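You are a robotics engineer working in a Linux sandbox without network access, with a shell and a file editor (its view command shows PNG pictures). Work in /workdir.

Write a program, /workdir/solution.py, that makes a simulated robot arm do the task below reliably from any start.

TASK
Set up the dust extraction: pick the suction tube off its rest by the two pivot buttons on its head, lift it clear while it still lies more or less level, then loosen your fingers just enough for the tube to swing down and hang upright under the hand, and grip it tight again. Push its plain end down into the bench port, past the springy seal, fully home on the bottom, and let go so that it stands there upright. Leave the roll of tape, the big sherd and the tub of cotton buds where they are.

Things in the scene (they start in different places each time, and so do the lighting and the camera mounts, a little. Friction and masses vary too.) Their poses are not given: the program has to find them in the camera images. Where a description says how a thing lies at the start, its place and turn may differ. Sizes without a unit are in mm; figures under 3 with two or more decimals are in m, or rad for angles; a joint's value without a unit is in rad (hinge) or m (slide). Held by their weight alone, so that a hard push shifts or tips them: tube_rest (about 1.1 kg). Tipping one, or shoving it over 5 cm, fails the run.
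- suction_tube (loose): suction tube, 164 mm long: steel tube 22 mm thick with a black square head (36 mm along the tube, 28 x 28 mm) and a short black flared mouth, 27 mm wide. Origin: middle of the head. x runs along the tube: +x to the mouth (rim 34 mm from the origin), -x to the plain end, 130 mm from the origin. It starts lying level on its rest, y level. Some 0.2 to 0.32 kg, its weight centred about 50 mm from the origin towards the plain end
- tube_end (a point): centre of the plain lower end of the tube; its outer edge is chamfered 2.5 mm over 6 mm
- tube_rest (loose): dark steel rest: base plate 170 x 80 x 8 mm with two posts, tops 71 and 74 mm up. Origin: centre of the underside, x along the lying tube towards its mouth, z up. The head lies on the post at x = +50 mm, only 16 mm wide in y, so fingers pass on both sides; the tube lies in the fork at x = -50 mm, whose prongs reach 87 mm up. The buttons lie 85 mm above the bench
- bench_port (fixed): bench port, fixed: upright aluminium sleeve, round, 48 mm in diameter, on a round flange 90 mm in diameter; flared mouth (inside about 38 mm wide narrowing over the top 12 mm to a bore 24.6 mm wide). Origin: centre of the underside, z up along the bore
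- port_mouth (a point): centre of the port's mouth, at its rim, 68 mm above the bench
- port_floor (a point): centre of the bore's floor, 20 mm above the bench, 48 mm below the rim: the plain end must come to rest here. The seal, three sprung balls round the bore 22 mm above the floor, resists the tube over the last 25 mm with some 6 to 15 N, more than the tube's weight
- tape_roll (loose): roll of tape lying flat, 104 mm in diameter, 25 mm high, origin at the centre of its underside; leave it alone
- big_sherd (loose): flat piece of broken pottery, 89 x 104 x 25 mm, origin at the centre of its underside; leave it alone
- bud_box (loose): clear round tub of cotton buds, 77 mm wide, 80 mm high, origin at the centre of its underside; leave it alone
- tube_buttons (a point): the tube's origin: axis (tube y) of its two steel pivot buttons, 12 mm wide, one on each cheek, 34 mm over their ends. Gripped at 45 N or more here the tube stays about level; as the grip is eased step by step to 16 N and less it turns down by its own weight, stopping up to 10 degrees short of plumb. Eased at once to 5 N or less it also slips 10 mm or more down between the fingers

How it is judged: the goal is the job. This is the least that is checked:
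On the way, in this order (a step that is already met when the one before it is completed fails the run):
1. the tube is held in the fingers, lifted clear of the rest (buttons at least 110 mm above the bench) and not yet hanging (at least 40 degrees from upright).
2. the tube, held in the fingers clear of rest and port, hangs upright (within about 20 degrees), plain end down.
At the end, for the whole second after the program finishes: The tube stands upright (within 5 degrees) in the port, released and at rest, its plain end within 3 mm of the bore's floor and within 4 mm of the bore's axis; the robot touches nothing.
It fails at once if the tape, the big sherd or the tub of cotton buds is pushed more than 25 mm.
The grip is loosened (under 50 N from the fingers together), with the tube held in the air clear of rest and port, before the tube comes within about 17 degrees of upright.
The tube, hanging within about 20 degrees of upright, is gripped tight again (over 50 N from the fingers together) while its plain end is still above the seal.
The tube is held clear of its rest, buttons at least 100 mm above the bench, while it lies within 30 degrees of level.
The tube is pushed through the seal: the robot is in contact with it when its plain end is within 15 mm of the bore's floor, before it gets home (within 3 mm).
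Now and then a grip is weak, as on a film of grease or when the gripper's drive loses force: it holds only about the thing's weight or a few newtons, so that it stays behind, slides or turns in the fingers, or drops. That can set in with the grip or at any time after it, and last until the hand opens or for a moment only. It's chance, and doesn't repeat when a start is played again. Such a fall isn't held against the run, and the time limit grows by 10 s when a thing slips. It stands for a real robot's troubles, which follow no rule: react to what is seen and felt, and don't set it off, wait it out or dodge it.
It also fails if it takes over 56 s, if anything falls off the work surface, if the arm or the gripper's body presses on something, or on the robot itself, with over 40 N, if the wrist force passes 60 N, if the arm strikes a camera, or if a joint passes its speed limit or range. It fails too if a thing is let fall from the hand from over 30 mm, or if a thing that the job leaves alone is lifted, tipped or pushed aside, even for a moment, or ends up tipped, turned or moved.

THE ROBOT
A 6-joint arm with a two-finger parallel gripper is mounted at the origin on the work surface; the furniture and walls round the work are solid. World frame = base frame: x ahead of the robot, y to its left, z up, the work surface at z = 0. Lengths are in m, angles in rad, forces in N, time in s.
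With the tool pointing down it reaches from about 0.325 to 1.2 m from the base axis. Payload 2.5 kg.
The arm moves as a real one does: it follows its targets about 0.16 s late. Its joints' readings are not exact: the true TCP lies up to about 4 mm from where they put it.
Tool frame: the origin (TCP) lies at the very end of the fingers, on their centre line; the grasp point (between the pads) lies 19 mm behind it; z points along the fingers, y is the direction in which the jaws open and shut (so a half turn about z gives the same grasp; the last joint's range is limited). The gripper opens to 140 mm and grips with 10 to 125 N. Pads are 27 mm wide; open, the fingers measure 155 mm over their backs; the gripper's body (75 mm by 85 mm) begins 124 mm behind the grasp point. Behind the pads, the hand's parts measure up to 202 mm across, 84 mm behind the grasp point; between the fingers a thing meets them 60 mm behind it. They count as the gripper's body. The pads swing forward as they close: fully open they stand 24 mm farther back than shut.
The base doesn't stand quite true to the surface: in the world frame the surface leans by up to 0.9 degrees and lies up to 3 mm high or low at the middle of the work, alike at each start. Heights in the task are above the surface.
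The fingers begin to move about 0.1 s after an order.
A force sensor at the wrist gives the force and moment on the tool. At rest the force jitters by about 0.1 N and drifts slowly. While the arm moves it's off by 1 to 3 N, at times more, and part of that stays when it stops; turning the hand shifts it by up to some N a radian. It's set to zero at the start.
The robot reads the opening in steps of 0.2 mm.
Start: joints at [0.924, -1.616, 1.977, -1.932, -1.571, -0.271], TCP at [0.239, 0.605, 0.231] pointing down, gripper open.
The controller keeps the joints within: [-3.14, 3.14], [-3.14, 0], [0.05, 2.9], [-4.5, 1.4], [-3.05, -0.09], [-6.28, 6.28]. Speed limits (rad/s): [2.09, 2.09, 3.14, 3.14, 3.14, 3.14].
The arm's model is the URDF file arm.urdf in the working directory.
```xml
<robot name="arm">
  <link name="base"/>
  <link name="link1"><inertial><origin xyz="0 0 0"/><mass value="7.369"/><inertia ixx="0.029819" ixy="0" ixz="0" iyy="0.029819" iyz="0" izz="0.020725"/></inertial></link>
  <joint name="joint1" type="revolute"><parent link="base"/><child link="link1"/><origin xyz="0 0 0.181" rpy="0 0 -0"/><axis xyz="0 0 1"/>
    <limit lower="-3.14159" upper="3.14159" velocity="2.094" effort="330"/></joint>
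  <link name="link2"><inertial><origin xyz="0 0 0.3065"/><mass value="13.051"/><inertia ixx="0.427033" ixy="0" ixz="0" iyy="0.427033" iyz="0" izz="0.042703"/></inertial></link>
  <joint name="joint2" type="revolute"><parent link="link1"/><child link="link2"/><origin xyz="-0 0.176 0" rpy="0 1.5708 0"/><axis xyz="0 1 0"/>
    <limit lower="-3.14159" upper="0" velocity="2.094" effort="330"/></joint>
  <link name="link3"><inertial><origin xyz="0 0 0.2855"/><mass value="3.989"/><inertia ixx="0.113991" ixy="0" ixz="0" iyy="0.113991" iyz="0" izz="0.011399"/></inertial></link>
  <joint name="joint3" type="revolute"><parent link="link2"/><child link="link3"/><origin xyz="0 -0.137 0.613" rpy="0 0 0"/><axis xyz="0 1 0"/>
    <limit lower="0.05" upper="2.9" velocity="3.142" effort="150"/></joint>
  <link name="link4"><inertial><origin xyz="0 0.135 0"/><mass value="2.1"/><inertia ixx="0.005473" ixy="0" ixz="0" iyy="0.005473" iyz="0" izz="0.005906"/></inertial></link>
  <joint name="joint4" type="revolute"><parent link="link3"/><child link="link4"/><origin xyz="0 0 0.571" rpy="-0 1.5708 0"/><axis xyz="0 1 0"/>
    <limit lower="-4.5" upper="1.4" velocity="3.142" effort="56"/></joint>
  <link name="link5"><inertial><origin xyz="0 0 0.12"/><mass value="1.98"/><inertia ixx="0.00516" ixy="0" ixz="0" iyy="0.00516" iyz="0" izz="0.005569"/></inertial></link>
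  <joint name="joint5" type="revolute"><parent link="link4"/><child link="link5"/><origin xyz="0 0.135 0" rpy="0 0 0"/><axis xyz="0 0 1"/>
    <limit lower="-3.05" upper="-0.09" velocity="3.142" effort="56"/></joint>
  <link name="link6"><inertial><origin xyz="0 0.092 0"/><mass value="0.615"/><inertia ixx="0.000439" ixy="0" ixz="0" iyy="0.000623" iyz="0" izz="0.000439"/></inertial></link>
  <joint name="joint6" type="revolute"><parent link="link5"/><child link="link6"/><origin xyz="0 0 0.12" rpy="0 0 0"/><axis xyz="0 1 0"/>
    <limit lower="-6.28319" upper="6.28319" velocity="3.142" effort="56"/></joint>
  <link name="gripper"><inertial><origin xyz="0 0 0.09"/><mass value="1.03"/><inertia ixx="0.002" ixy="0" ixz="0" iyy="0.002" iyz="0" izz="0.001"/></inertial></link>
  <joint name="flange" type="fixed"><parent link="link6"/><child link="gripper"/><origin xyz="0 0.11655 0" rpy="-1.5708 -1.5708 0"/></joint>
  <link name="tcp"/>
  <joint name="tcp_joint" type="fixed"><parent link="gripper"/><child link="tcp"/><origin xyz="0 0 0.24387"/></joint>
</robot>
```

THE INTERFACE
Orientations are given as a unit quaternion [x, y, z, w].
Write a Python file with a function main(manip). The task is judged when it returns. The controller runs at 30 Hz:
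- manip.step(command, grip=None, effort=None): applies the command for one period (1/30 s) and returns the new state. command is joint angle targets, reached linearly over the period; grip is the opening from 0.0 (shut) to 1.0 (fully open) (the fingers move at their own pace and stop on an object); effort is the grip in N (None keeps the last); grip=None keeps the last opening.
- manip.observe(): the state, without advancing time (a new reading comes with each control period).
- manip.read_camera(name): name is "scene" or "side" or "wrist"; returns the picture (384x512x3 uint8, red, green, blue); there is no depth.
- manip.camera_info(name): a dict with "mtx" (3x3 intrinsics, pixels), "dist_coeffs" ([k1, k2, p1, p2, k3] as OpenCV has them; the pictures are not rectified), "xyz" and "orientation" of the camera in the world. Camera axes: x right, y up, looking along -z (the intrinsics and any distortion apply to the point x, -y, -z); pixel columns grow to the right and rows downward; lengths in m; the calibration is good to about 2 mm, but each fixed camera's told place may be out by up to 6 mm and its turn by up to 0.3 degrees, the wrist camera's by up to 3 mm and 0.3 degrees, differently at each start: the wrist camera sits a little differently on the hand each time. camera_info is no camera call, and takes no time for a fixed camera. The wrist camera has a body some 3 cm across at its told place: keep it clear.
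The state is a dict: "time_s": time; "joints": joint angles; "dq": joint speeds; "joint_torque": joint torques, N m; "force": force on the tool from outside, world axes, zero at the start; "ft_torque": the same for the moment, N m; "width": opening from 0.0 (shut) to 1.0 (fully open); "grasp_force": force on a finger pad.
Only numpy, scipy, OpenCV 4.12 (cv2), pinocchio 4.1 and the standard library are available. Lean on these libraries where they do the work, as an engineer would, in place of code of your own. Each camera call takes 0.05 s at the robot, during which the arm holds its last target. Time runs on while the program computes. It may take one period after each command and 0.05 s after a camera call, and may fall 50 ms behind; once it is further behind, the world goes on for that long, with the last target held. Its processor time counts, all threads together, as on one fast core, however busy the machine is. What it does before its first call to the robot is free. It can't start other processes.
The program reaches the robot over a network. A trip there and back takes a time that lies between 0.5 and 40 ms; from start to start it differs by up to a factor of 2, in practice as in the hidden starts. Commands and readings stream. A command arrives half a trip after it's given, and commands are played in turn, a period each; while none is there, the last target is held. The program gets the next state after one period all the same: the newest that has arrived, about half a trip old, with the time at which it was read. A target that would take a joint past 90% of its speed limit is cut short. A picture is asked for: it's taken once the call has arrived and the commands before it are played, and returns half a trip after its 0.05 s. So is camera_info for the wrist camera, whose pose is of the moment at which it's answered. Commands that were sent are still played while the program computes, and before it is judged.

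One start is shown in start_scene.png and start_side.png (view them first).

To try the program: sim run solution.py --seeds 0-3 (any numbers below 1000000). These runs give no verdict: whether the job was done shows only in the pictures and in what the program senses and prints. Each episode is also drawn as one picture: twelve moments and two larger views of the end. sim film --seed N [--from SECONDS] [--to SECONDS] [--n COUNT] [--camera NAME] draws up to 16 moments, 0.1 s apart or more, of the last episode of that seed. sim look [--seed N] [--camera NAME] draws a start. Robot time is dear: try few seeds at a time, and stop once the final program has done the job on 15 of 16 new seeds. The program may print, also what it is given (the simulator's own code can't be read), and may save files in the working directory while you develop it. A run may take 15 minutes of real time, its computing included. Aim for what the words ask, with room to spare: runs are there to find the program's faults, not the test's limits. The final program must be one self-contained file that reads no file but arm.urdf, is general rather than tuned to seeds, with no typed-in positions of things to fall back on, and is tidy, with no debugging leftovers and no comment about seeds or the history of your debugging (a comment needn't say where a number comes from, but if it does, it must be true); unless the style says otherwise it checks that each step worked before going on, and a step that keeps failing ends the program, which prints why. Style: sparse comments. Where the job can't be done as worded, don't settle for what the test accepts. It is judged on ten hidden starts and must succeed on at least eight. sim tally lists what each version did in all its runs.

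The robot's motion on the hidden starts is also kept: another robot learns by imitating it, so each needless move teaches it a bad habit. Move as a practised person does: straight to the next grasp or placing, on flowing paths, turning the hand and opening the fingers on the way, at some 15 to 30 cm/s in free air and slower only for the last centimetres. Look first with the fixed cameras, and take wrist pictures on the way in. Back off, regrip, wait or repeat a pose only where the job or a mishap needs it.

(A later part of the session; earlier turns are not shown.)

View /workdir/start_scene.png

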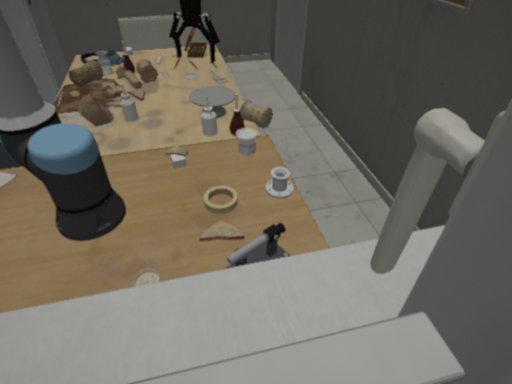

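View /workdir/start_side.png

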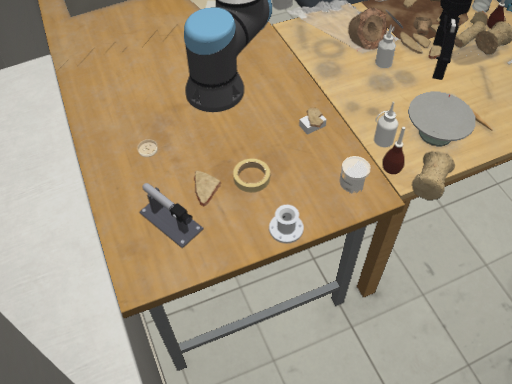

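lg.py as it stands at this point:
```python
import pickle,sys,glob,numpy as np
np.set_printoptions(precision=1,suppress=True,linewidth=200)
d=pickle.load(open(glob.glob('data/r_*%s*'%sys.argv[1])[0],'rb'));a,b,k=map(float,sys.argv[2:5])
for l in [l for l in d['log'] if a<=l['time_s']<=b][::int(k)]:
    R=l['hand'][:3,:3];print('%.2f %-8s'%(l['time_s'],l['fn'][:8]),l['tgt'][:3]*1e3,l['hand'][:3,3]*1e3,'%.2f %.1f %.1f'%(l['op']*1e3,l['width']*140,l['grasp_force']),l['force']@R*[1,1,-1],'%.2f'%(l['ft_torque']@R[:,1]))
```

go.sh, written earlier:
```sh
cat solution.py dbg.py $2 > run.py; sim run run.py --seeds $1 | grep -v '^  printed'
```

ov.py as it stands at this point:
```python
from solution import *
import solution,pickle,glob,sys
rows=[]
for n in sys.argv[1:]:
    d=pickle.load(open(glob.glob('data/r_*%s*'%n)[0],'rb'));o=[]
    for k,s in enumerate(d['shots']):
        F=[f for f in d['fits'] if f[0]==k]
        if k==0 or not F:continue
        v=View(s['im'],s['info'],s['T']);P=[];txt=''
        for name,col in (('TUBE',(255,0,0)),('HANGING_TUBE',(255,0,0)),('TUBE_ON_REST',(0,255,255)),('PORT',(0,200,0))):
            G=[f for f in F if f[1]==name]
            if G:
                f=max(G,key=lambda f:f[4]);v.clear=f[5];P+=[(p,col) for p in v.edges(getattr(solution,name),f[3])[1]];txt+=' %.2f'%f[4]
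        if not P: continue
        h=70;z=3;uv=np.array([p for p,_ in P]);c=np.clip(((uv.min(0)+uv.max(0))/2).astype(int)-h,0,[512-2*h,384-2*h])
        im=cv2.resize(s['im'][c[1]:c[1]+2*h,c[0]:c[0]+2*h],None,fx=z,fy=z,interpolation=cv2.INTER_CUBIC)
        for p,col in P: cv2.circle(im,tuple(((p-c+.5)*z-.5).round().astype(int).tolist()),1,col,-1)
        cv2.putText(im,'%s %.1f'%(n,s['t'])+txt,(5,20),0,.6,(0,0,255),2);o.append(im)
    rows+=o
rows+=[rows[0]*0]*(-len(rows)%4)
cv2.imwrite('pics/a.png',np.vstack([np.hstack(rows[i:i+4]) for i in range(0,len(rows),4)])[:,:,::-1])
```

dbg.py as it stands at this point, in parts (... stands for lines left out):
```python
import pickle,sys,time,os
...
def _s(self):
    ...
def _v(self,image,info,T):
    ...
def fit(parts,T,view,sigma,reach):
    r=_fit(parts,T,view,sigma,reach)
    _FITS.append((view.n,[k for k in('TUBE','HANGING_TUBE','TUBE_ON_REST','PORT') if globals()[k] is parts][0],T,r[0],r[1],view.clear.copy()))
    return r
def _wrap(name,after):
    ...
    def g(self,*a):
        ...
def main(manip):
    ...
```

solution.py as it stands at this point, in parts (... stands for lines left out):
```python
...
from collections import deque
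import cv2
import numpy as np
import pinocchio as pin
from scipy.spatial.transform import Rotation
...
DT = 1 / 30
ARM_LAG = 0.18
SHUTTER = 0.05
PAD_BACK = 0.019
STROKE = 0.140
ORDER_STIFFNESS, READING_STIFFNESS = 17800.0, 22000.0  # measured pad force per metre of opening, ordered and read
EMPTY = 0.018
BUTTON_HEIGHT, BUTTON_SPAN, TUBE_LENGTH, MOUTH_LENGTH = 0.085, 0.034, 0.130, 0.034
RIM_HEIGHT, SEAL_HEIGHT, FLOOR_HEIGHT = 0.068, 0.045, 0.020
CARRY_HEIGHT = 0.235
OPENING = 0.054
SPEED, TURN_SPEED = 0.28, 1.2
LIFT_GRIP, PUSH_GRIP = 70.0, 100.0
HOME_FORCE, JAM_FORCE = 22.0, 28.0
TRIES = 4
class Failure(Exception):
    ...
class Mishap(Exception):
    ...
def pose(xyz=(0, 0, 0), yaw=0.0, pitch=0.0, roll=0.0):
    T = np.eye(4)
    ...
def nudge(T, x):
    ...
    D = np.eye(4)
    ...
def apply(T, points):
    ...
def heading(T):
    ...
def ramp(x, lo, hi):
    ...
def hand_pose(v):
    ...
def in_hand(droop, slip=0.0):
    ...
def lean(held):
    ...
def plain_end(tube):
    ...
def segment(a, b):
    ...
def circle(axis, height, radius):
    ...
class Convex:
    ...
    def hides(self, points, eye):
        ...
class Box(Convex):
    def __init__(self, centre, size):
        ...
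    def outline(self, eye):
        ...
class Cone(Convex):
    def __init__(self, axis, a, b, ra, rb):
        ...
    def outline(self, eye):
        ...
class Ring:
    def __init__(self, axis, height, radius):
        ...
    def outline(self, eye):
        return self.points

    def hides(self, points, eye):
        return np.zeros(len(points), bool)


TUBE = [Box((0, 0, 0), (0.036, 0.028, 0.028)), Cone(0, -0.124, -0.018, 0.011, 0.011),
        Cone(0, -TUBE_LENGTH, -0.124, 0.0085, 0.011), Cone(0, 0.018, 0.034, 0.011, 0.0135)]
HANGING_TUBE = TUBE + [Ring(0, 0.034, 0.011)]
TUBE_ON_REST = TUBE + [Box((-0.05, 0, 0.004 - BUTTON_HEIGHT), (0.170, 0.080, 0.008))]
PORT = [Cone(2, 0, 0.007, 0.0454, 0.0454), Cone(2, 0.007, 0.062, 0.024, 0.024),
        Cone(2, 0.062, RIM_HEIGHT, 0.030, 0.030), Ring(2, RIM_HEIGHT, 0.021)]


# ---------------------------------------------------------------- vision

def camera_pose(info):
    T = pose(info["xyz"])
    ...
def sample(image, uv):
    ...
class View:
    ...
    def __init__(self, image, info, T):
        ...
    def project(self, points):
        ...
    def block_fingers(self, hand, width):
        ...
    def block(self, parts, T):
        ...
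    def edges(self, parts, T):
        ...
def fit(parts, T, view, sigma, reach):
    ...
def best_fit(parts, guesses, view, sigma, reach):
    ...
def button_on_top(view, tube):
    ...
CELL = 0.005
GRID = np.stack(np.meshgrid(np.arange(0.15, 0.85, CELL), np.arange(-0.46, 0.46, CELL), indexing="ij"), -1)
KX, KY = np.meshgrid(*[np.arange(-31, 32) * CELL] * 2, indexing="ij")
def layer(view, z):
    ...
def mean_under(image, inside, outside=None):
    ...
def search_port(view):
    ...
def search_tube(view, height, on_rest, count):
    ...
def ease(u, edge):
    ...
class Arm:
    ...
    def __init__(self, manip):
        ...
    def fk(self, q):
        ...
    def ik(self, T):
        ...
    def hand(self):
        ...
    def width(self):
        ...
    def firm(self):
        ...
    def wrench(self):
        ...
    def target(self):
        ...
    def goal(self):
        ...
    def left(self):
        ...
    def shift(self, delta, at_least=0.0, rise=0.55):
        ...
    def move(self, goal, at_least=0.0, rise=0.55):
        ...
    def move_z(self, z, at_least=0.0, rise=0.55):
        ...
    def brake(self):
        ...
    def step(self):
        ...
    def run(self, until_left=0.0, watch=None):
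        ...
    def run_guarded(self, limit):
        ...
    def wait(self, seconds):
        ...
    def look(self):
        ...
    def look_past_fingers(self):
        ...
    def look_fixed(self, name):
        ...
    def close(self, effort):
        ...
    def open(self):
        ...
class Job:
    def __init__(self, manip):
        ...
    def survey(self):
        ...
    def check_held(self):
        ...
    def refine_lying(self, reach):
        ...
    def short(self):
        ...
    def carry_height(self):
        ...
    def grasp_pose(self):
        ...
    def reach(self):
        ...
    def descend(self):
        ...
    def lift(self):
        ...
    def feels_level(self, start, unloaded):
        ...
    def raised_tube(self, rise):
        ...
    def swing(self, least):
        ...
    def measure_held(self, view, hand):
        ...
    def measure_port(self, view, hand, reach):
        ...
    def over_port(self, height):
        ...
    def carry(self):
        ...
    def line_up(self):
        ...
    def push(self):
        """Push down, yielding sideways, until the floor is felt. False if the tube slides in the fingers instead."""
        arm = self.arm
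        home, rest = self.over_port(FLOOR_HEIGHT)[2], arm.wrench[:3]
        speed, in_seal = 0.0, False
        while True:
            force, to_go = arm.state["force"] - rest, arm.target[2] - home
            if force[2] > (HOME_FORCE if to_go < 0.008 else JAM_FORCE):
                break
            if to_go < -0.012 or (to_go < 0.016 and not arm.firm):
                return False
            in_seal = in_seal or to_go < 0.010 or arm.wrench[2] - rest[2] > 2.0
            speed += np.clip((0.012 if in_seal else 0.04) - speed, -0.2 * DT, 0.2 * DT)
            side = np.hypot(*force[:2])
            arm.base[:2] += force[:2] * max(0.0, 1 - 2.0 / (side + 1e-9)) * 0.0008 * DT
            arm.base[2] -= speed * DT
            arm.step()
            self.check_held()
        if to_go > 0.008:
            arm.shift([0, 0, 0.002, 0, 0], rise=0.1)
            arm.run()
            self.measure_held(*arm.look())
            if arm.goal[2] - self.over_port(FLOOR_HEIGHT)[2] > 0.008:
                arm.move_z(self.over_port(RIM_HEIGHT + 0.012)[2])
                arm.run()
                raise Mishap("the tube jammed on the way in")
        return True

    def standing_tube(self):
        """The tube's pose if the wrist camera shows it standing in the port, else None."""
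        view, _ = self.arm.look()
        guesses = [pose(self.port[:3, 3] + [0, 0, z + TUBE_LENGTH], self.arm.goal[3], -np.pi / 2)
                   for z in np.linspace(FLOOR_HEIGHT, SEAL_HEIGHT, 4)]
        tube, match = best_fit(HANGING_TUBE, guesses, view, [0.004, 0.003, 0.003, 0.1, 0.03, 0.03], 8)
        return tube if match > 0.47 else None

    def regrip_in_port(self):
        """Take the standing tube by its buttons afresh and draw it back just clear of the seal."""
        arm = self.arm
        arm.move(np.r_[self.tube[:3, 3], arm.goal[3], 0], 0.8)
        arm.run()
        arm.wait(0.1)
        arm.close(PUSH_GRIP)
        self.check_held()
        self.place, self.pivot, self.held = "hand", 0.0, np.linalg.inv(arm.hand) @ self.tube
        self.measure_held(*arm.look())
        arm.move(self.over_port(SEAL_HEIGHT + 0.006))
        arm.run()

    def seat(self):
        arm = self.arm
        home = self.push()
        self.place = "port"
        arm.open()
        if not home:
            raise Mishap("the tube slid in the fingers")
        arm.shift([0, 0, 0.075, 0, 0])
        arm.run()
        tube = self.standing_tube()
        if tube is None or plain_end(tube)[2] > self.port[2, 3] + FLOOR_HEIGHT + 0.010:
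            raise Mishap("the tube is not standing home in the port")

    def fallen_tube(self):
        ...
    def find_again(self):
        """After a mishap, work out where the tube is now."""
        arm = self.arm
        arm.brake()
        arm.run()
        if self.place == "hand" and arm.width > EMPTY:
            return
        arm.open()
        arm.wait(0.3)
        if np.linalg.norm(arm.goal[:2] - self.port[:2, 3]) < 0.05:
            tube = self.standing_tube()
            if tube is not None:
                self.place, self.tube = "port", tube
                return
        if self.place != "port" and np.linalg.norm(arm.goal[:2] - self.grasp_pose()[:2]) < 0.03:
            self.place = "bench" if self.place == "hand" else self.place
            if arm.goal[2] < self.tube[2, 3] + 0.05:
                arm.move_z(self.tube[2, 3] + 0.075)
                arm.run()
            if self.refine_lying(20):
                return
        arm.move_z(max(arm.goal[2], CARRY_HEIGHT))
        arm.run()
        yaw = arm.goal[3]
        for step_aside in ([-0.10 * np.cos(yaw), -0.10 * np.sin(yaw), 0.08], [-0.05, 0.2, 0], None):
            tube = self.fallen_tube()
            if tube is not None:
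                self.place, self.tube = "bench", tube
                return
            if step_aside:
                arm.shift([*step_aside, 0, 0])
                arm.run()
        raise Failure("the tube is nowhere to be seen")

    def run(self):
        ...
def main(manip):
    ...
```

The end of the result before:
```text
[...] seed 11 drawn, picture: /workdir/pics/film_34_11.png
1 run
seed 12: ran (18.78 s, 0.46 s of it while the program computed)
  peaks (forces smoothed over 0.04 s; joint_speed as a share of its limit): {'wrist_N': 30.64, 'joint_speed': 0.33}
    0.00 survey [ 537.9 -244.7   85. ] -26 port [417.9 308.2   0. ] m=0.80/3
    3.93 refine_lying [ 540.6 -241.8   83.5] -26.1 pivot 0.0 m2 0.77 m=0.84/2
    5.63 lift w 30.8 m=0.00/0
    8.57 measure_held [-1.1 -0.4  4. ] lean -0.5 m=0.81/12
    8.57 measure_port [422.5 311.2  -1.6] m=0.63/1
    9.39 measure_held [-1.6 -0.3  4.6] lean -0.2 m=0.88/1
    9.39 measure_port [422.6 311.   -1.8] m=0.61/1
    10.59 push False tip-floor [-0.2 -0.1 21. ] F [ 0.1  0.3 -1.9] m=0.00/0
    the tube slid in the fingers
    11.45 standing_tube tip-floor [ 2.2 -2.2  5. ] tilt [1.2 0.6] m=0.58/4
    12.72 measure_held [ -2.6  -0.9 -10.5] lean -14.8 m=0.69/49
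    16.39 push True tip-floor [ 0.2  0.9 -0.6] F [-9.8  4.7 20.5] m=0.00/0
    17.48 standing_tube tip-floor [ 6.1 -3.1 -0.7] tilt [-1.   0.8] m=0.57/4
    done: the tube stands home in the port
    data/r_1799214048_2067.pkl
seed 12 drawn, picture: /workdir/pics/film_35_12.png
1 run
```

```bash
cd /workdir; python ov.py _2067 _2042; python lg.py _2067 10.3 16.6 4
```

View /workdir/pics/a.png

```text
10.32 push     [423.7 309.8 178.4] [423.6 309.7 184.5] 33.85 33.8 2.4 [ 0.4 -0.4 -2. ] 0.01
10.46 push     [423.7 309.8 173. ] [423.6 309.7 179.2] 33.85 33.8 2.4 [-0.2 -0.5 -1.8] 0.01
10.59 push     [423.7 309.8 167.7] [423.6 309.7 173.9] 33.85 33.8 2.4 [-0.1 -0.3 -1.9] -0.01
10.72 seat     [423.7 309.8 167.7] [423.5 309.7 169.3] 54.00 37.9 0.0 [-0.3  0.2 -0.1] 0.00
10.86 find_aga [423.7 309.8 167.7] [423.7 309.8 168. ] 54.00 54.1 0.0 [-0.1 -0.3  0.3] 0.00
10.99 find_aga [423.7 309.8 167.7] [423.7 309.8 167.8] 54.00 54.1 0.0 [-0.1 -0.   0.4] -0.00
11.12 find_aga [423.7 309.8 167.7] [423.7 309.8 167.7] 54.00 54.1 0.0 [-0.1  0.1  0.2] 0.01
11.26 find_aga [423.7 309.8 167.7] [423.7 309.8 167.7] 54.00 54.1 0.0 [-0.1 -0.   0.3] 0.01
11.39 find_aga [423.7 309.8 167.7] [423.7 309.8 167.7] 54.00 54.1 0.0 [-0.3  0.   0.3] -0.01
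11.58 regrip_i [423.8 309.8 167.3] [423.7 309.8 167.7] 54.00 54.1 0.0 [-0.3 -0.   0.3] 0.01
11.72 regrip_i [424.5 309.9 164.9] [423.9 309.8 167.2] 54.00 54.1 0.0 [-0.3 -0.2  0.5] -0.00
11.85 regrip_i [425.6 309.9 160.5] [424.5 309.9 165.1] 54.00 54.1 0.0 [-0.3 -0.1  0.2] 0.01
11.98 regrip_i [426.7 310.  156. ] [425.5 310.  161.2] 54.00 54.1 0.0 [ 0.  -0.1  0.1] 0.01
12.12 regrip_i [427.3 310.1 153.6] [426.5 310.  157. ] 54.00 54.1 0.0 [-0.2 -0.4  0. ] 0.01
12.25 regrip_i [427.5 310.1 153.2] [427.1 310.1 154.3] 54.00 54.1 0.0 [-0.2  0.  -0.1] 0.02
12.38 regrip_i [427.5 310.1 153.2] [427.4 310.1 153.4] 0.00 54.1 0.0 [-0.2 -0.1 -0.1] 0.02
12.52 regrip_i [427.5 310.1 153.2] [427.4 310.1 153.3] 0.00 42.0 0.0 [-0.2 -0.2  0. ] 0.01
12.65 regrip_i [427.5 310.1 153.2] [427.3 310.1 153. ] 0.00 30.5 97.9 [-0.3 -0.4 -2.6] -0.00
13.09 regrip_i [427.4 310.  153.8] [427.2 310.1 153. ] 0.00 30.5 97.9 [-0.3 -0.4 -2.9] 0.01
13.22 regrip_i [427.3 309.6 156.8] [427.1 309.9 153.5] 0.00 30.5 98.3 [-0.3 -1.2 -5.9] -0.22
13.36 regrip_i [427.1 308.9 162.2] [427.1 309.6 156.1] 0.00 30.5 98.5 [-2.  -3.6 -4.1] -1.19
13.49 regrip_i [426.9 308.3 167.2] [426.8 309.2 160.6] 0.00 30.5 98.6 [-5.3 -3.8 -2.9] -2.56
13.62 regrip_i [426.9 307.9 169.5] [426.3 308.8 165.2] 0.00 30.4 98.7 [-7.2 -5.1 -2.1] -3.44
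13.76 push     [426.8 307.9 169.5] [426.  308.6 168. ] 0.00 30.4 98.8 [-7.9 -5.1 -2.1] -3.88
13.89 push     [426.8 307.9 166.4] [426.3 308.5 168.7] 0.00 30.5 99.4 [-6.7 -3.7  4.4] -3.58
14.03 push     [426.8 307.9 164. ] [427.  308.6 167.3] 0.00 30.5 99.1 [-7.  -3.7  1.5] -3.85
14.16 push     [426.8 307.9 162.4] [426.4 308.5 164.3] 0.00 30.5 99.1 [-6.9 -4.9  1.9] -3.66
14.29 push     [426.8 307.9 160.8] [426.4 308.5 162.5] 0.00 30.5 99.1 [-6.8 -4.7  2.1] -3.70
14.43 push     [426.8 307.9 159.2] [426.4 308.5 160.9] 0.00 30.5 99.1 [-7.1 -4.7  2. ] -3.73
14.56 push     [426.8 307.9 157.6] [426.4 308.5 159.3] 0.00 30.5 99.1 [-7.  -4.9  2. ] -3.77
14.69 push     [426.8 307.9 156. ] [426.5 308.5 157.7] 0.00 30.5 99.3 [-6.9 -4.5  3.9] -3.67
14.82 push     [426.8 307.9 154.4] [426.6 308.5 156.3] 0.00 30.5 99.4 [-6.4 -4.2  5.1] -3.62
14.96 push     [426.8 307.9 152.8] [426.7 308.5 154.8] 0.00 30.5 99.5 [-6.1 -3.7  6.5] -3.46
15.09 push     [426.8 307.9 151.2] [426.6 308.5 153.2] 0.00 30.5 99.5 [-6.7 -3.8  6.4] -3.61
15.22 push     [426.8 307.9 149.6] [426.6 308.5 151.5] 0.00 30.5 99.6 [-6.7 -3.8  7. ] -3.58
15.36 push     [426.8 307.9 148. ] [426.6 308.5 149.9] 0.00 30.5 99.5 [-6.8 -3.9  5.4] -3.70
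15.49 push     [426.8 307.9 146.4] [426.6 308.5 148.3] 0.00 30.5 99.5 [-7.  -4.2  6.3] -3.71
15.62 push     [426.8 307.9 144.8] [426.6 308.5 146.7] 0.00 30.5 99.5 [-7.3 -3.8  6.5] -3.81
15.76 push     [426.8 307.9 143.2] [426.6 308.5 145.1] 0.00 30.5 99.5 [-7.5 -3.9  6.5] -3.79
15.89 push     [426.8 307.9 141.6] [426.5 308.5 143.5] 0.00 30.5 99.5 [-7.8 -4.   6.3] -3.89
16.02 push     [426.8 307.9 140. ] [426.5 308.5 141.9] 0.00 30.5 99.5 [-7.5 -4.   6.6] -3.88
16.16 push     [426.7 307.9 138.4] [426.5 308.5 140.3] 0.00 30.5 99.5 [-7.9 -3.9  5.7] -4.06
16.29 push     [426.7 307.9 136.8] [426.4 308.5 138.7] 0.00 30.5 99.6 [-7.5 -3.7  8.3] -3.90
16.43 seat     [426.5 307.9 135.6] [427.2 308.6 138.1] 54.00 30.5 101.7 [-4.7  1.4 26.9] -2.95
16.56 seat     [426.5 307.9 135.6] [427.  308.3 136.8] 54.00 42.4 0.0 [-0.3 -0.3  0. ] -0.64
```

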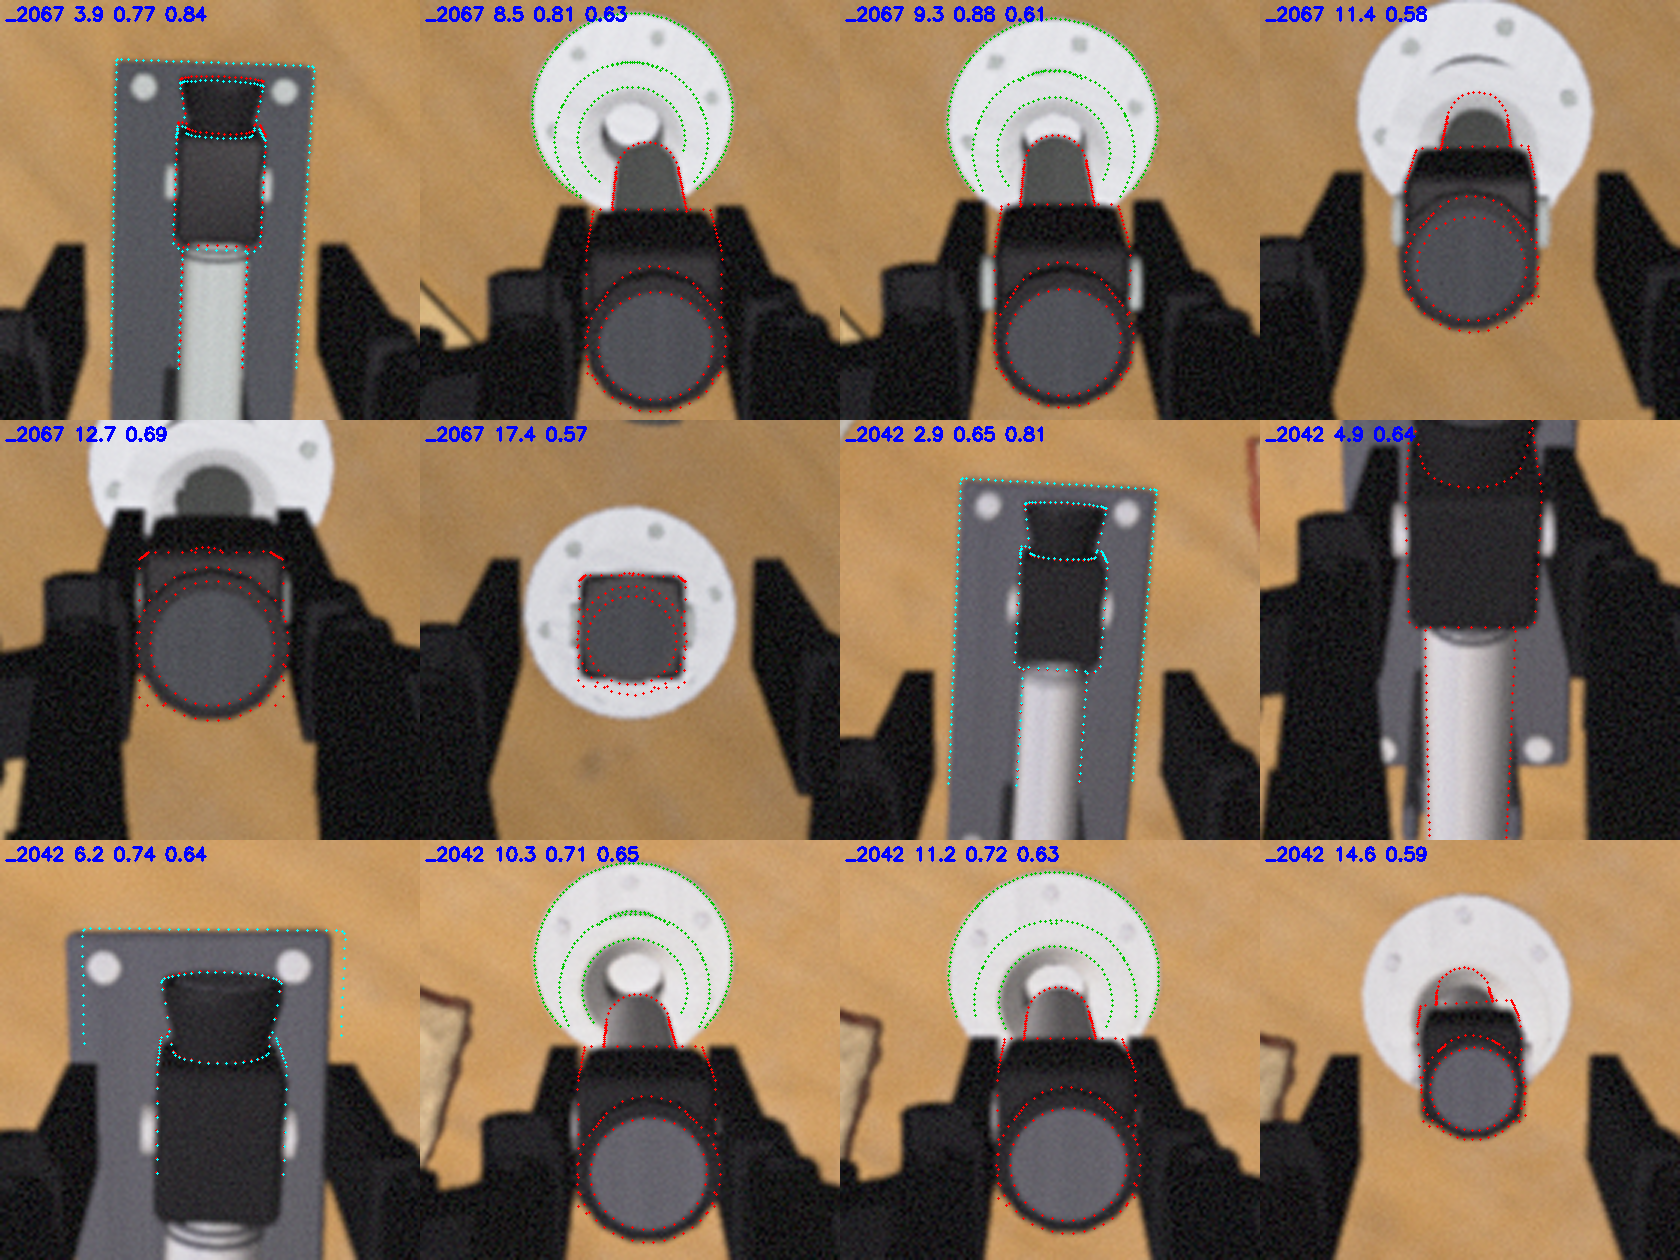

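```bash
cd /workdir; python - <<'E'
exec(open('ed.py').read())
between("TUBE = [Box","TUBE_ON_REST =",'''HEAD = [Box((0, 0, 0), (0.036, 0.028, 0.028)), Cone(0, 0.018, MOUTH_LENGTH, 0.011, 0.0135)]
TUBE = HEAD + [Cone(0, -0.124, -0.018, 0.011, 0.011), Cone(0, -TUBE_LENGTH, -0.124, 0.0085, 0.011)]
HANGING_TUBE = TUBE + [Ring(0, MOUTH_LENGTH, 0.011)]
STANDING_TUBE = HEAD + [Ring(0, MOUTH_LENGTH, 0.011)]
''')
between("        guesses = [pose(self.port[:3, 3] + [0, 0, z","    def regrip_in_port",'''        guesses = [pose(self.port[:3, 3] + [0, 0, z + TUBE_LENGTH], self.arm.goal[3] + twist, -np.pi / 2)
                   for z in np.linspace(FLOOR_HEIGHT, SEAL_HEIGHT, 5) for twist in (0, -0.4, 0.4)]
        tube, match = best_fit(STANDING_TUBE, guesses, view, [0.004, 0.003, 0.003, 0.1, 0.015, 0.015], 12)
        return tube if match > 0.47 else None

    def is_home(self):
        tube = self.standing_tube()
        return tube is not None and plain_end(tube)[2] < self.port[2, 3] + FLOOR_HEIGHT + 0.009

''')
rep('''        self.measure_held(*arm.look())
        arm.move(self.over_port(SEAL_HEIGHT + 0.006))
''','''        arm.move_z(self.over_port(SEAL_HEIGHT + 0.006)[2])
''')
rep('''            self.measure_held(*arm.look())
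            if arm.goal[2] - self.over_port(FLOOR_HEIGHT)[2] > 0.008:
''','''            if not self.is_home():
''')
rep('''        tube = self.standing_tube()
        if tube is None or plain_end(tube)[2] > self.port[2, 3] + FLOOR_HEIGHT + 0.010:
''','''        if not self.is_home():
''')
save()
E
sed -i "s/('TUBE','HANGING_TUBE',/('TUBE','STANDING_TUBE','HANGING_TUBE',/" dbg.py; sed -i "s/(('TUBE',(255,0,0)),/(('TUBE',(255,0,0)),('STANDING_TUBE',(255,0,0)),/" ov.py
cat > t7.py <<'E'
from solution import *
import pickle,glob
np.set_printoptions(precision=1,suppress=True)
for f in sorted(glob.glob('data/r_*')):
    d=pickle.load(open(f,'rb'));P=[x for x in d['fits'] if x[1]=='PORT'][-1][3]
    for k,s in enumerate(d['shots']):
        F=[x for x in d['fits'] if x[0]==k]
        if len(F)==4 and F[0][1]=='HANGING_TUBE':
            v=View(s['im'],s['info'],s['T'])
            g=[pose(P[:3,3]+[0,0,z+.13],heading(s['hand'])+t,-np.pi/2) for z in np.linspace(.02,.045,5) for t in (0,-.4,.4)]
            T,m=best_fit(STANDING_TUBE,g,v,[0.004, 0.003, 0.003, 0.1, 0.015, 0.015],12)
            print(f[-8:-4],'%.1f'%s['t'],(T[:3,3]-P[:3,3]-[0,0,.15])*1e3,'%.2f'%m)
E
python t7.py;  bash go.sh 13-16 i1.py | grep -v measure_port
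```

```text
1560 13.1 [ 1.   0.3 -4.1] 0.79
1561 14.1 [ 1.1 -0.6 -3.4] 0.54
1653 11.5 [ 1.6 -0.8 -4.2] 0.69
1657 11.2 [ 1.3  0.5 -4.3] 0.63
1652 12.7 [ 6.3 -3.9  8. ] 0.59
1696 11.4 [ 0.5 -0.6 -3.4] 0.71
1693 12.3 [ 1.7  0.2 -3.8] 0.73
1810 12.1 [ 0.1  0.4 -3.6] 0.88
1833 9.1 [ 0.5 -5.4 17.9] 0.11
1834 11.9 [-1.6 -6.4 -1.7] 0.60
1920 8.7 [ 7.5 -1.2 -1.8] 0.18
1920 19.6 [ 0.   0.6 -1.9] 0.56
1919 8.7 [ 5.9  5.2 -2.2] 0.22
1919 20.3 [-0.6 -0.3 -1.6] 0.65
1921 7.5 [ 1.1  0.  24.7] 0.12
1921 14.0 [ 0.6  4.7 10.8] 0.16
1921 20.4 [-3.1  5.2 19.1] 0.19
2018 7.1 [ 7.8 -2.5 -1.5] 0.20
2018 18.1 [ 0.7  0.4 -2.5] 0.54
2042 14.6 [ 0.7 -0.5 -2.4] 0.62
2067 11.4 [ 4.1 -0.   1.2] 0.61
2067 17.4 [ 3.7 -1.1  0.1] 0.46
seed 13: ran (15.38 s, 0.35 s of it while the program computed)
  peaks (forces smoothed over 0.04 s; joint_speed as a share of its limit): {'wrist_N': 31.58, 'joint_speed': 0.27}
    0.00 survey [576.2   3.8  85. ] -27 port [542.2 203.5   0. ] m=0.85/3
    3.17 refine_lying [584.5   3.9  83.5] -27.3 pivot 0.0 m2 0.67 m=0.85/2
    5.03 raised_tube [584.3   2.6  81.1] 0.02 hand 92.8 m=0.60/12
    weak grip: gripping again
    5.54 refine_lying [584.4   1.9  83.1] -28.2 pivot 0.0 m2 0.66 m=0.66/2
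    7.31 lift w 30.8 m=0.66/14
    9.71 measure_held [-0.6  1.8  2.1] lean -4.7 m=0.76/12
    10.53 measure_held [-1.2  1.9  3.3] lean -4.6 m=0.77/1
    12.90 push True tip-floor [ 1.5 -0.1 -1.5] F [-2.5 -2.2 22.7] m=0.00/0
    13.99 standing_tube tip-floor [ 1.3  0.8 -2.9] tilt [ 0.3 -0.1] m=0.74/15
    done: the tube stands home in the port
    data/r_1799214110_2147.pkl
seed 14: ran (20.24 s, 0.47 s of it while the program computed)
  peaks (forces smoothed over 0.04 s; joint_speed as a share of its limit): {'wrist_N': 29.06, 'joint_speed': 0.28}
    0.00 survey [566.8 -39.6  85. ] 24 port [476.8  58.9   0. ] m=0.80/3
    3.32 refine_lying [563.4 -34.5  81.2] 23.3 pivot 0.0 m2 0.68 m=0.83/2
    5.02 lift w 31.0 m=0.00/0
    the tube has left the fingers
    7.97 standing_tube None m=0.11/15
    8.65 fallen_tube [624.7  83.3  11.8] 39 m=0.78/3
    9.90 refine_lying [623.3  83.8  11.8] 39.5 pivot 0.0 m2 0.82 m=0.82/1
    11.67 lift w 30.0 m=0.00/0
    14.66 measure_held [-0.3  0.6 13.1] lean -6.0 m=0.71/12
    15.49 measure_held [-0.4  0.6 13.3] lean -6.1 m=0.64/1
    17.76 push True tip-floor [ 0.9 -0.   0.5] F [-3.7  3.2 19.3] m=0.00/0
    18.86 standing_tube tip-floor [-0.4 -0.3 -0.9] tilt [0.1 0.1] m=0.61/15
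    done: the tube stands home in the port
    data/r_1799214113_2148.pkl
seed 15: ran (20.23 s, 0.82 s of it while the program computed)
  peaks (forces smoothed over 0.04 s; joint_speed as a share of its limit): {'wrist_N': 32.26, 'joint_speed': 0.46}
    0.00 survey [584.3 166.9  85. ] -42 port [ 567.8 -204.9    0. ] m=0.78/3
    2.72 refine_lying [585.1 166.3  82.2] -42.1 pivot 0.0 m2 0.76 m=0.76/2
    4.58 raised_tube [585.8 167.7  89. ] 0.06 hand 91.3 m=0.57/12
    4.58 lift w 30.5 m=0.57/12
    the tube has left the fingers
    7.93 fallen_tube [517.7  25.   12.6] -87 m=0.75/24
    9.74 refine_lying [521.4  23.8  10.1] -86.4 pivot 0.0 m2 0.63 m=0.63/1
    11.51 lift w 30.0 m=0.00/0
    14.50 measure_held [ 0.8 -2.6 11.4] lean -14.2 m=0.80/12
    15.39 measure_held [ 1.  -2.7 10.4] lean -14.6 m=0.73/1
    17.76 push True tip-floor [ 0.2 -0.9  0.4] F [-8.5  0.8 21.7] m=0.00/0
    18.86 standing_tube tip-floor [-0.8  1.7 -0.3] tilt [-0.  -0.1] m=0.64/15
    done: the tube stands home in the port
    data/r_1799214117_2151.pkl
seed 16: ran (21.82 s, 0.52 s of it while the program computed)
  peaks (forces smoothed over 0.04 s; joint_speed as a share of its limit): {'wrist_N': 28.62, 'joint_speed': 0.42}
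    0.00 survey [ 629.7 -222.9   85. ] -36 port [424.5 254.7   0. ] m=0.77/3
    4.06 refine_lying [ 623.9 -217.5   82.4] -36.5 pivot 0.0 m2 0.70 m=0.81/2
    5.76 lift w 31.0 m=0.00/0
    the tube has left the fingers
    8.72 standing_tube None m=0.20/15
    9.40 fallen_tube [603.8 137.1  12.4] 49 m=0.83/3
    11.35 refine_lying [602.4 136.5  10.3] 49.1 pivot 0.0 m2 0.77 m=0.77/1
    13.12 lift w 30.0 m=0.00/0
    16.07 measure_held [-0.4 -0.2 12. ] lean -8.9 m=0.71/12
    16.90 measure_held [-0.5 -0.1 12.3] lean -9.0 m=0.78/1
    19.37 push True tip-floor [ 1.2  0.4 -2.8] F [-3.8  1.9 20.2] m=0.00/0
    20.46 standing_tube tip-floor [-0.7 -0.  -2.5] tilt [0.2 0.2] m=0.69/15
    done: the tube stands home in the port
    data/r_1799214114_2149.pkl
seed 13 drawn, picture: /workdir/pics/film_39_13.png
seed 14 drawn, picture: /workdir/pics/film_39_14.png
seed 15 drawn, picture: /workdir/pics/film_39_15.png
seed 16 drawn, picture: /workdir/pics/film_39_16.png
4 run
```

```bash
cd /workdir; python lg.py _2147 4.2 4.8 1; python lg.py _2151 3.7 4.5 1
cat > t8.py <<'E'
from solution import *
import pickle,glob
np.set_printoptions(precision=1,suppress=True)
o=[]
for n,t in (('1652',12.7),('2067',11.4),('2067',17.4),('1561',14.1),('2018',18.1),('1810',12.1)):
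    d=pickle.load(open(glob.glob('data/r_*_%s*'%n)[0],'rb'));P=[x for x in d['fits'] if x[1]=='PORT'][-1][3]
    s=min(d['shots'],key=lambda s:abs(s['t']-t));v=View(s['im'],s['info'],s['T'])
    r=[fit(STANDING_TUBE,pose(P[:3,3]+[0,0,z+.13],heading(s['hand']),-np.pi/2),v,[0.004, 0.003, 0.003, 0.1, 0.015, 0.015],12) for z in np.linspace(.015,.045,7)]
    print(n,[(round(float(T[2,3]-P[2,3]-.15)*1e3),round(m,2)) for T,m in r])
    uv=v.edges(STANDING_TUBE,max(r,key=lambda x:x[1])[0])[1];h=40;z=8;c=uv.mean(0).astype(int)-h
    im=cv2.resize(s['im'][c[1]:c[1]+2*h,c[0]:c[0]+2*h],None,fx=z,fy=z,interpolation=cv2.INTER_CUBIC);im=(255*(im/255)**.6).astype('u1')
    for p in uv: cv2.circle(im,tuple(((p-c+.5)*z-.5).round().astype(int).tolist()),2,(255,0,0),-1)
    o.append(im)
cv2.imwrite('pics/a.png',np.vstack([np.hstack(o[:3]),np.hstack(o[3:])])[:,:,::-1])
E
python t8.py
```

View /workdir/pics/a.png

```text
4.20 lift     [584.5   3.9  83.5] [584.3   3.9  84.3] 0.00 50.0 0.0 [ 0.1 -0.7 -0.4] -0.00
4.23 lift     [584.5   3.9  83.5] [584.3   3.9  84. ] 0.00 42.0 0.0 [ 0.3 -0.6 -0.1] 0.01
4.27 lift     [584.5   3.9  83.5] [584.4   4.   83.8] 0.00 33.8 4.4 [-1.  -0.2  2.2] -0.53
4.30 lift     [584.5   3.9  83.5] [584.8   3.8  84.1] 0.00 30.8 68.3 [-1.9 -0.6  8.1] -0.86
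4.33 lift     [584.5   3.9  83.5] [584.8   3.8  84.1] 0.00 30.8 68.5 [-3.  -0.  10.8] -1.16
4.37 lift     [584.5   3.9  83.5] [584.8   3.8  84.1] 0.00 30.8 68.7 [-4.1  0.3 12.3] -1.50
4.40 feels_le [584.5   3.9  83.5] [584.9   3.8  84.1] 0.00 30.8 68.7 [-3.2  0.1 11.4] -1.26
4.43 feels_le [584.5   3.9  83.6] [584.9   3.8  84.1] 0.00 30.8 68.7 [-3.2  0.1 11.7] -1.26
4.47 feels_le [584.5   3.9  84. ] [584.9   3.8  84. ] 0.00 30.8 68.8 [ 1.1 -0.9  3.3] 0.32
4.50 feels_le [584.5   3.9  84.8] [584.9   3.8  84. ] 0.00 30.8 68.9 [ 1.  -0.8  4.4] 0.21
4.53 feels_le [584.5   3.9  86.1] [584.8   3.8  84. ] 0.00 32.2 36.6 [ 1.  -0.8 -0.9] 0.19
4.57 lift     [584.5   3.9  87.9] [584.5   3.9  84. ] 0.00 33.4 12.6 [ 0.3 -0.8 -1.2] 0.01
4.60 lift     [584.5   3.9  89.6] [584.4   4.   84.4] 0.00 33.7 7.8 [ 0.4 -1.  -1. ] 0.03
4.63 lift     [584.5   3.9  90.9] [584.3   4.   85.1] 0.00 33.7 7.0 [ 0.3 -1.3 -1.2] 0.00
4.67 lift     [584.5   3.9  91.9] [584.3   4.   86.1] 0.00 33.7 6.8 [ 0.2 -0.9 -1.1] 0.01
4.70 lift     [584.5   3.9  92.6] [584.3   4.   87.3] 0.00 33.7 6.6 [ 0.2 -0.8 -0.7] 0.00
4.73 lift     [584.5   3.9  92.9] [584.4   4.   88.5] 0.00 33.7 6.5 [ 0.4 -0.4 -0.8] 0.01
4.77 lift     [584.5   3.9  93. ] [584.4   3.9  89.6] 0.00 33.7 6.3 [ 0.2 -0.7 -0.4] 0.00
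4.80 lift     [584.5   3.9  93. ] [584.5   3.9  90.6] 0.00 33.7 6.2 [ 0.2 -0.5 -0.3] 0.00
3.72 lift     [585.1 166.3  82.2] [584.9 166.3  83.5] 0.00 54.1 0.0 [-0.3  0.4 -0.1] 0.01
3.75 lift     [585.1 166.3  82.2] [584.9 166.3  83.1] 0.00 50.0 0.0 [ 0.1  0.4 -0.1] 0.01
3.78 lift     [585.1 166.3  82.2] [585.  166.3  82.8] 0.00 42.0 0.0 [ 0.1  0.4 -0.1] 0.01
3.82 lift     [585.1 166.3  82.2] [585.  166.2  82.6] 0.00 33.8 5.1 [ 0.4 -4.1 -2.4] -0.02
3.85 lift     [585.1 166.3  82.2] [585.4 166.3  82.8] 0.00 31.0 68.2 [-1.4  0.4  7. ] -0.54
3.88 lift     [585.1 166.3  82.2] [585.5 166.3  82.8] 0.00 31.0 68.5 [-2.2  2.   9.9] -0.86
3.92 lift     [585.1 166.3  82.2] [585.5 166.3  82.8] 0.00 31.0 68.6 [-2.6  2.2 10.9] -0.92
3.95 feels_le [585.1 166.3  82.2] [585.5 166.3  82.8] 0.00 31.0 68.6 [-2.4  2.2 10.6] -0.92
3.98 feels_le [585.1 166.3  82.4] [585.5 166.3  82.8] 0.00 31.0 68.4 [0.7 0.6 2.5] 0.07
4.02 feels_le [585.1 166.3  82.8] [585.5 166.3  82.7] 0.00 31.0 68.9 [-0.3  0.6  6.2] -0.14
4.05 feels_le [585.1 166.3  83.6] [585.5 166.3  82.7] 0.00 31.7 51.2 [0.6 0.2 0. ] 0.10
4.08 feels_le [585.1 166.3  84.8] [585.3 166.3  82.6] 0.00 32.9 22.5 [ 0.3  0.5 -1.6] 0.07
4.12 lift     [585.1 166.3  86.6] [585.  166.3  82.7] 0.00 33.2 17.6 [ 0.3  0.6 -1.6] 0.06
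4.15 lift     [585.1 166.3  88.3] [584.9 166.3  83. ] 0.00 33.2 16.4 [ 0.3  0.6 -1.9] 0.01
4.18 lift     [585.1 166.3  89.6] [584.8 166.3  83.8] 0.00 33.2 16.2 [-0.   0.6 -2. ] -0.02
4.22 lift     [585.1 166.3  90.7] [584.8 166.3  84.8] 0.00 33.2 16.1 [-0.1  0.6 -2. ] -0.04
4.25 lift     [585.1 166.3  91.3] [584.8 166.3  85.9] 0.00 33.2 15.9 [ 0.1  0.5 -1.8] -0.08
4.28 lift     [585.1 166.3  91.6] [584.9 166.3  87.1] 0.00 33.2 15.7 [-0.2  0.8 -1.3] -0.09
4.32 lift     [585.1 166.3  91.7] [584.9 166.3  88.3] 0.00 30.5 73.3 [ 0.1  0.8 -1.4] -0.11
4.35 lift     [585.1 166.3  91.7] [584.9 166.3  89.2] 0.00 30.5 72.7 [ 0.2  0.9 -1.6] -0.01
4.38 lift     [585.1 166.3  91.7] [585.  166.3  89.9] 0.00 30.5 72.6 [ 0.1  0.7 -2. ] 0.04
4.42 lift     [585.1 166.3  91.7] [584.9 166.3  90.4] 0.00 30.5 72.6 [ 0.4  0.8 -2.3] 0.09
4.45 lift     [585.1 166.3  91.7] [584.9 166.3  90.8] 0.00 30.5 72.6 [ 0.3  0.7 -2.5] 0.13
4.48 lift     [585.1 166.3  91.7] [584.9 166.3  91. ] 0.00 30.5 72.6 [ 0.3  0.7 -2.5] 0.15
1652 [(-7, 0.68), (-3, 0.53), (1, 0.53), (5, 0.52), (12, 0.4), (14, 0.4), (19, 0.35)]
2067 [(-3, 0.64), (1, 0.61), (5, 0.59), (5, 0.64), (11, 0.48), (14, 0.49), (18, 0.42)]
2067 [(-5, 0.47), (0, 0.46), (2, 0.36), (7, 0.43), (13, 0.37), (17, 0.3), (24, 0.32)]
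1561 [(-7, 0.6), (-3, 0.54), (2, 0.44), (7, 0.46), (12, 0.43), (17, 0.42), (23, 0.4)]
2018 [(-6, 0.63), (-2, 0.54), (1, 0.46), (7, 0.41), (12, 0.4), (17, 0.42), (22, 0.49)]
1810 [(-6, 0.89), (-4, 0.88), (-1, 0.81), (2, 0.67), (7, 0.44), (14, 0.5), (17, 0.42)]
```

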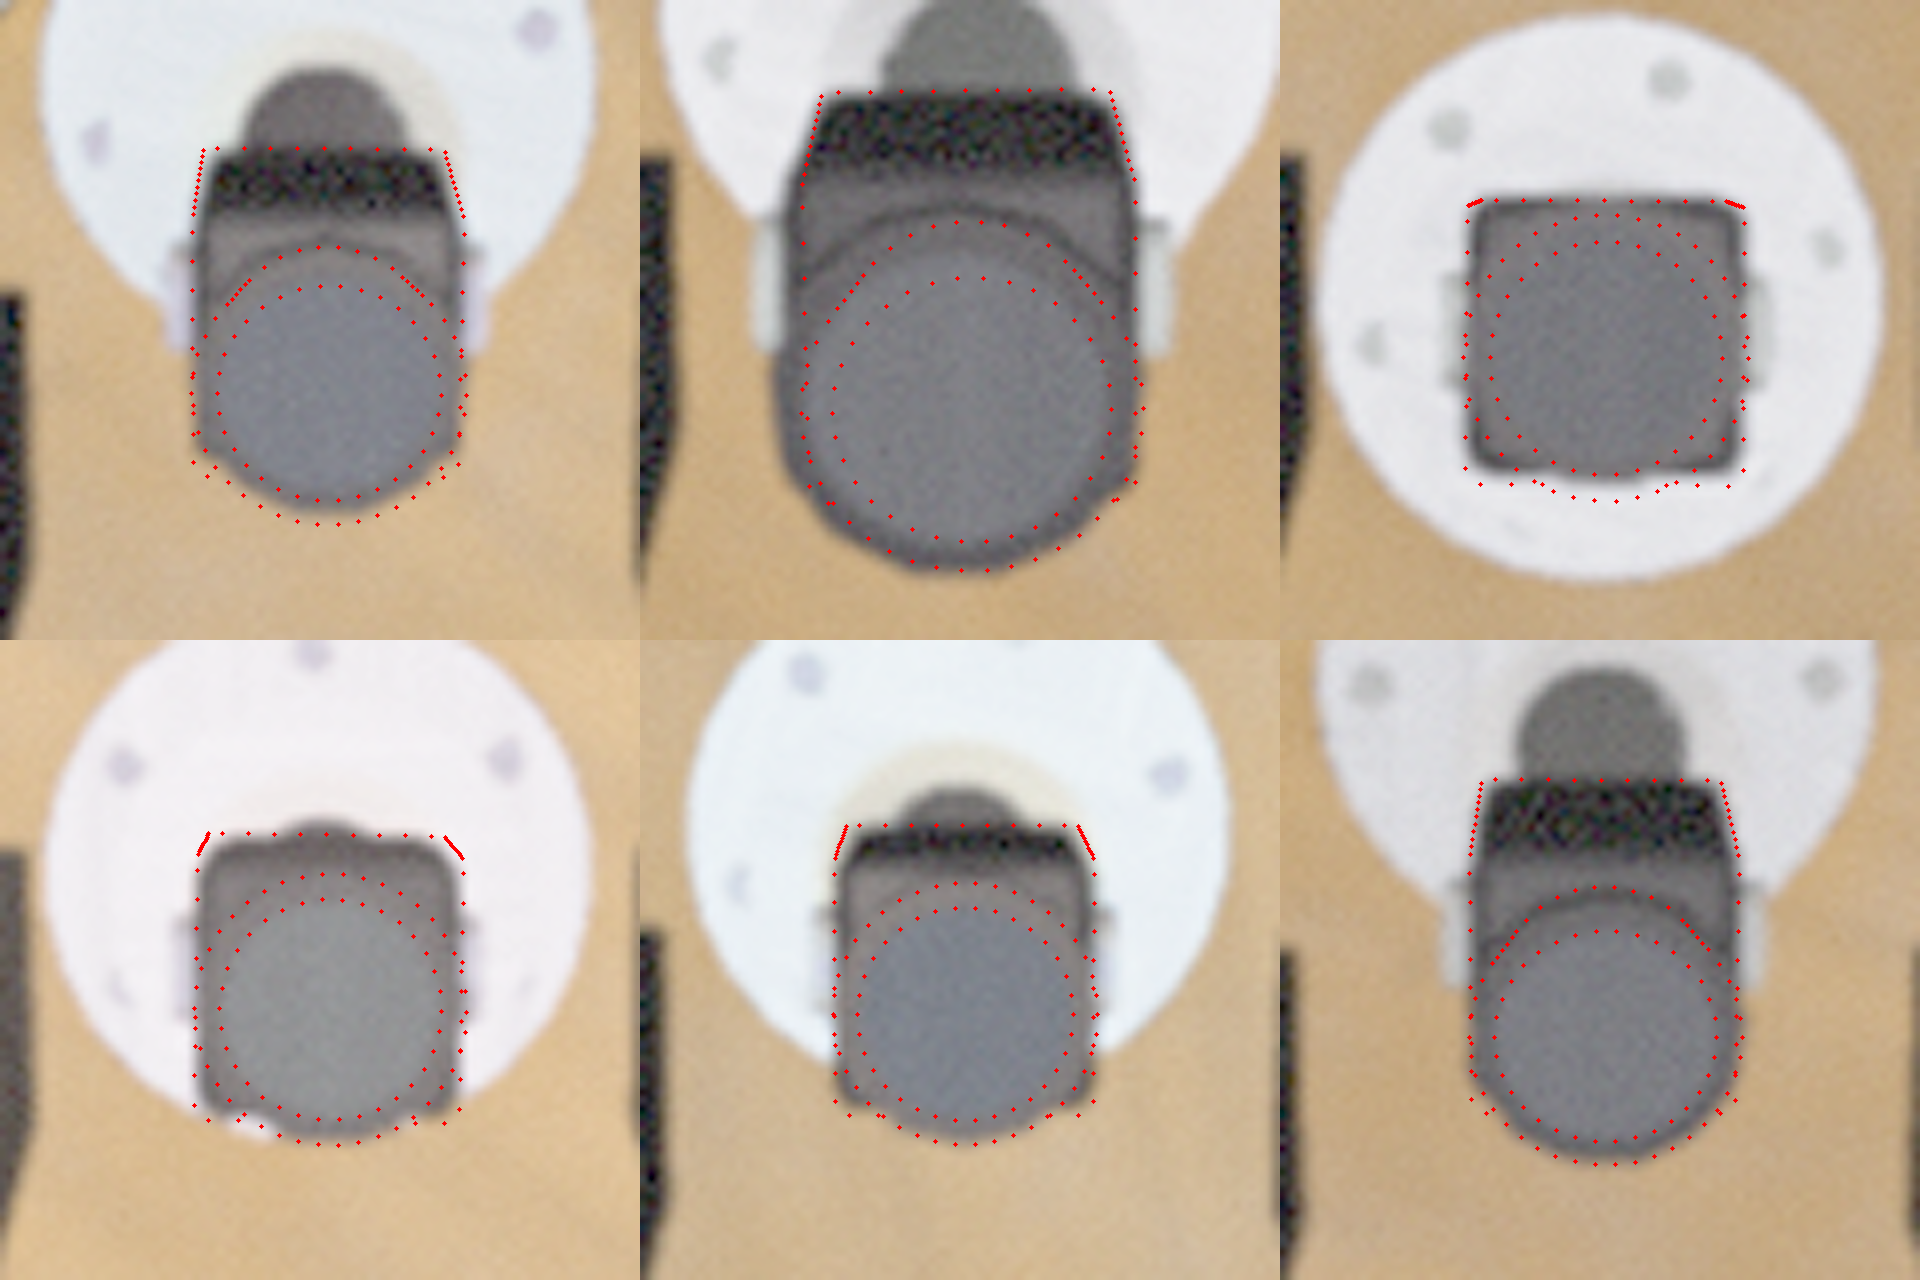

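```bash
cd /workdir; cat > t9.py <<'E'
from solution import *
import pickle,glob
V=[];S=[]
for f in sorted(glob.glob('data/r_*')):
    d=pickle.load(open(f,'rb'));P=[x for x in d['fits'] if x[1]=='PORT'][-1][3]
    for k,s in enumerate(d['shots']):
        F=[x for x in d['fits'] if x[0]==k]
        H=[x for x in F if x[1]=='HANGING_TUBE']
        if H and F[-1][1]=='PORT' and '1834' not in f: V.append((View(s['im'],s['info'],s['T']),max(H,key=lambda x:x[4])[3]))
V=V[::2];print(len(V))
def mk(p):
    a,b,r,ri,t=np.array(p)/1e3
    return [Box((0,0,0),(a,b,b)),Cone(0,a/2,.034,.011,r),Cone(0,-.124,-a/2,t,t),Cone(0,-.13,-.124,t-.0025,t),Ring(0,.034,ri)]
def sc(p,pr=0):
    r=[fit(mk(p),T,v,[.003,.003,.003,0,.08,.004],4) for v,T in V]
    c=[]
    for (T,m),(v,_) in zip(r,V):
        _,uv,n,_=v.edges(mk(p),T);pf=sample(v.image,uv[:,None]+np.array([-.7,.7])[:,None]*n[:,None]);c.append(np.sqrt(np.linalg.norm(pf[:,1]-pf[:,0],axis=1)).mean())
    if pr: print(np.round([m for _,m in r],2),np.mean([T[2,3]-T0[2,3] for (T,_),(_,T0) in zip(r,V)]))
    return np.mean(c)
p=[36,28,13.5,11,11];print(sc(p,1))
for it in range(2):
  for i,st in ((0,1.5),(1,.4),(2,.15),(3,.15)):
    p=max([p[:i]+[p[i]+k*st]+p[i+1:] for k in (-2,-1,0,1)],key=sc)
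  print(p,sc(p,1))
E
python t9.py
```

```text
17
[0.79 0.76 0.83 0.82 0.85 0.76 0.78 0.85 0.73 0.55 0.71 0.73 0.79 0.78
 0.72 0.72 0.79] -0.0003340438089983009
6.692852
[0.85 0.81 0.86 0.88 0.87 0.85 0.85 0.9  0.78 0.64 0.82 0.76 0.89 0.82
 0.78 0.81 0.83] -0.0008849493092602882
[36.0, 27.2, 13.65, 11.0, 11] 6.909844
[0.87 0.82 0.87 0.89 0.9  0.88 0.88 0.9  0.79 0.6  0.83 0.8  0.9  0.82
 0.79 0.76 0.84] -0.0007534141721538693
[37.5, 26.8, 13.65, 11.0, 11] 6.9665275
```

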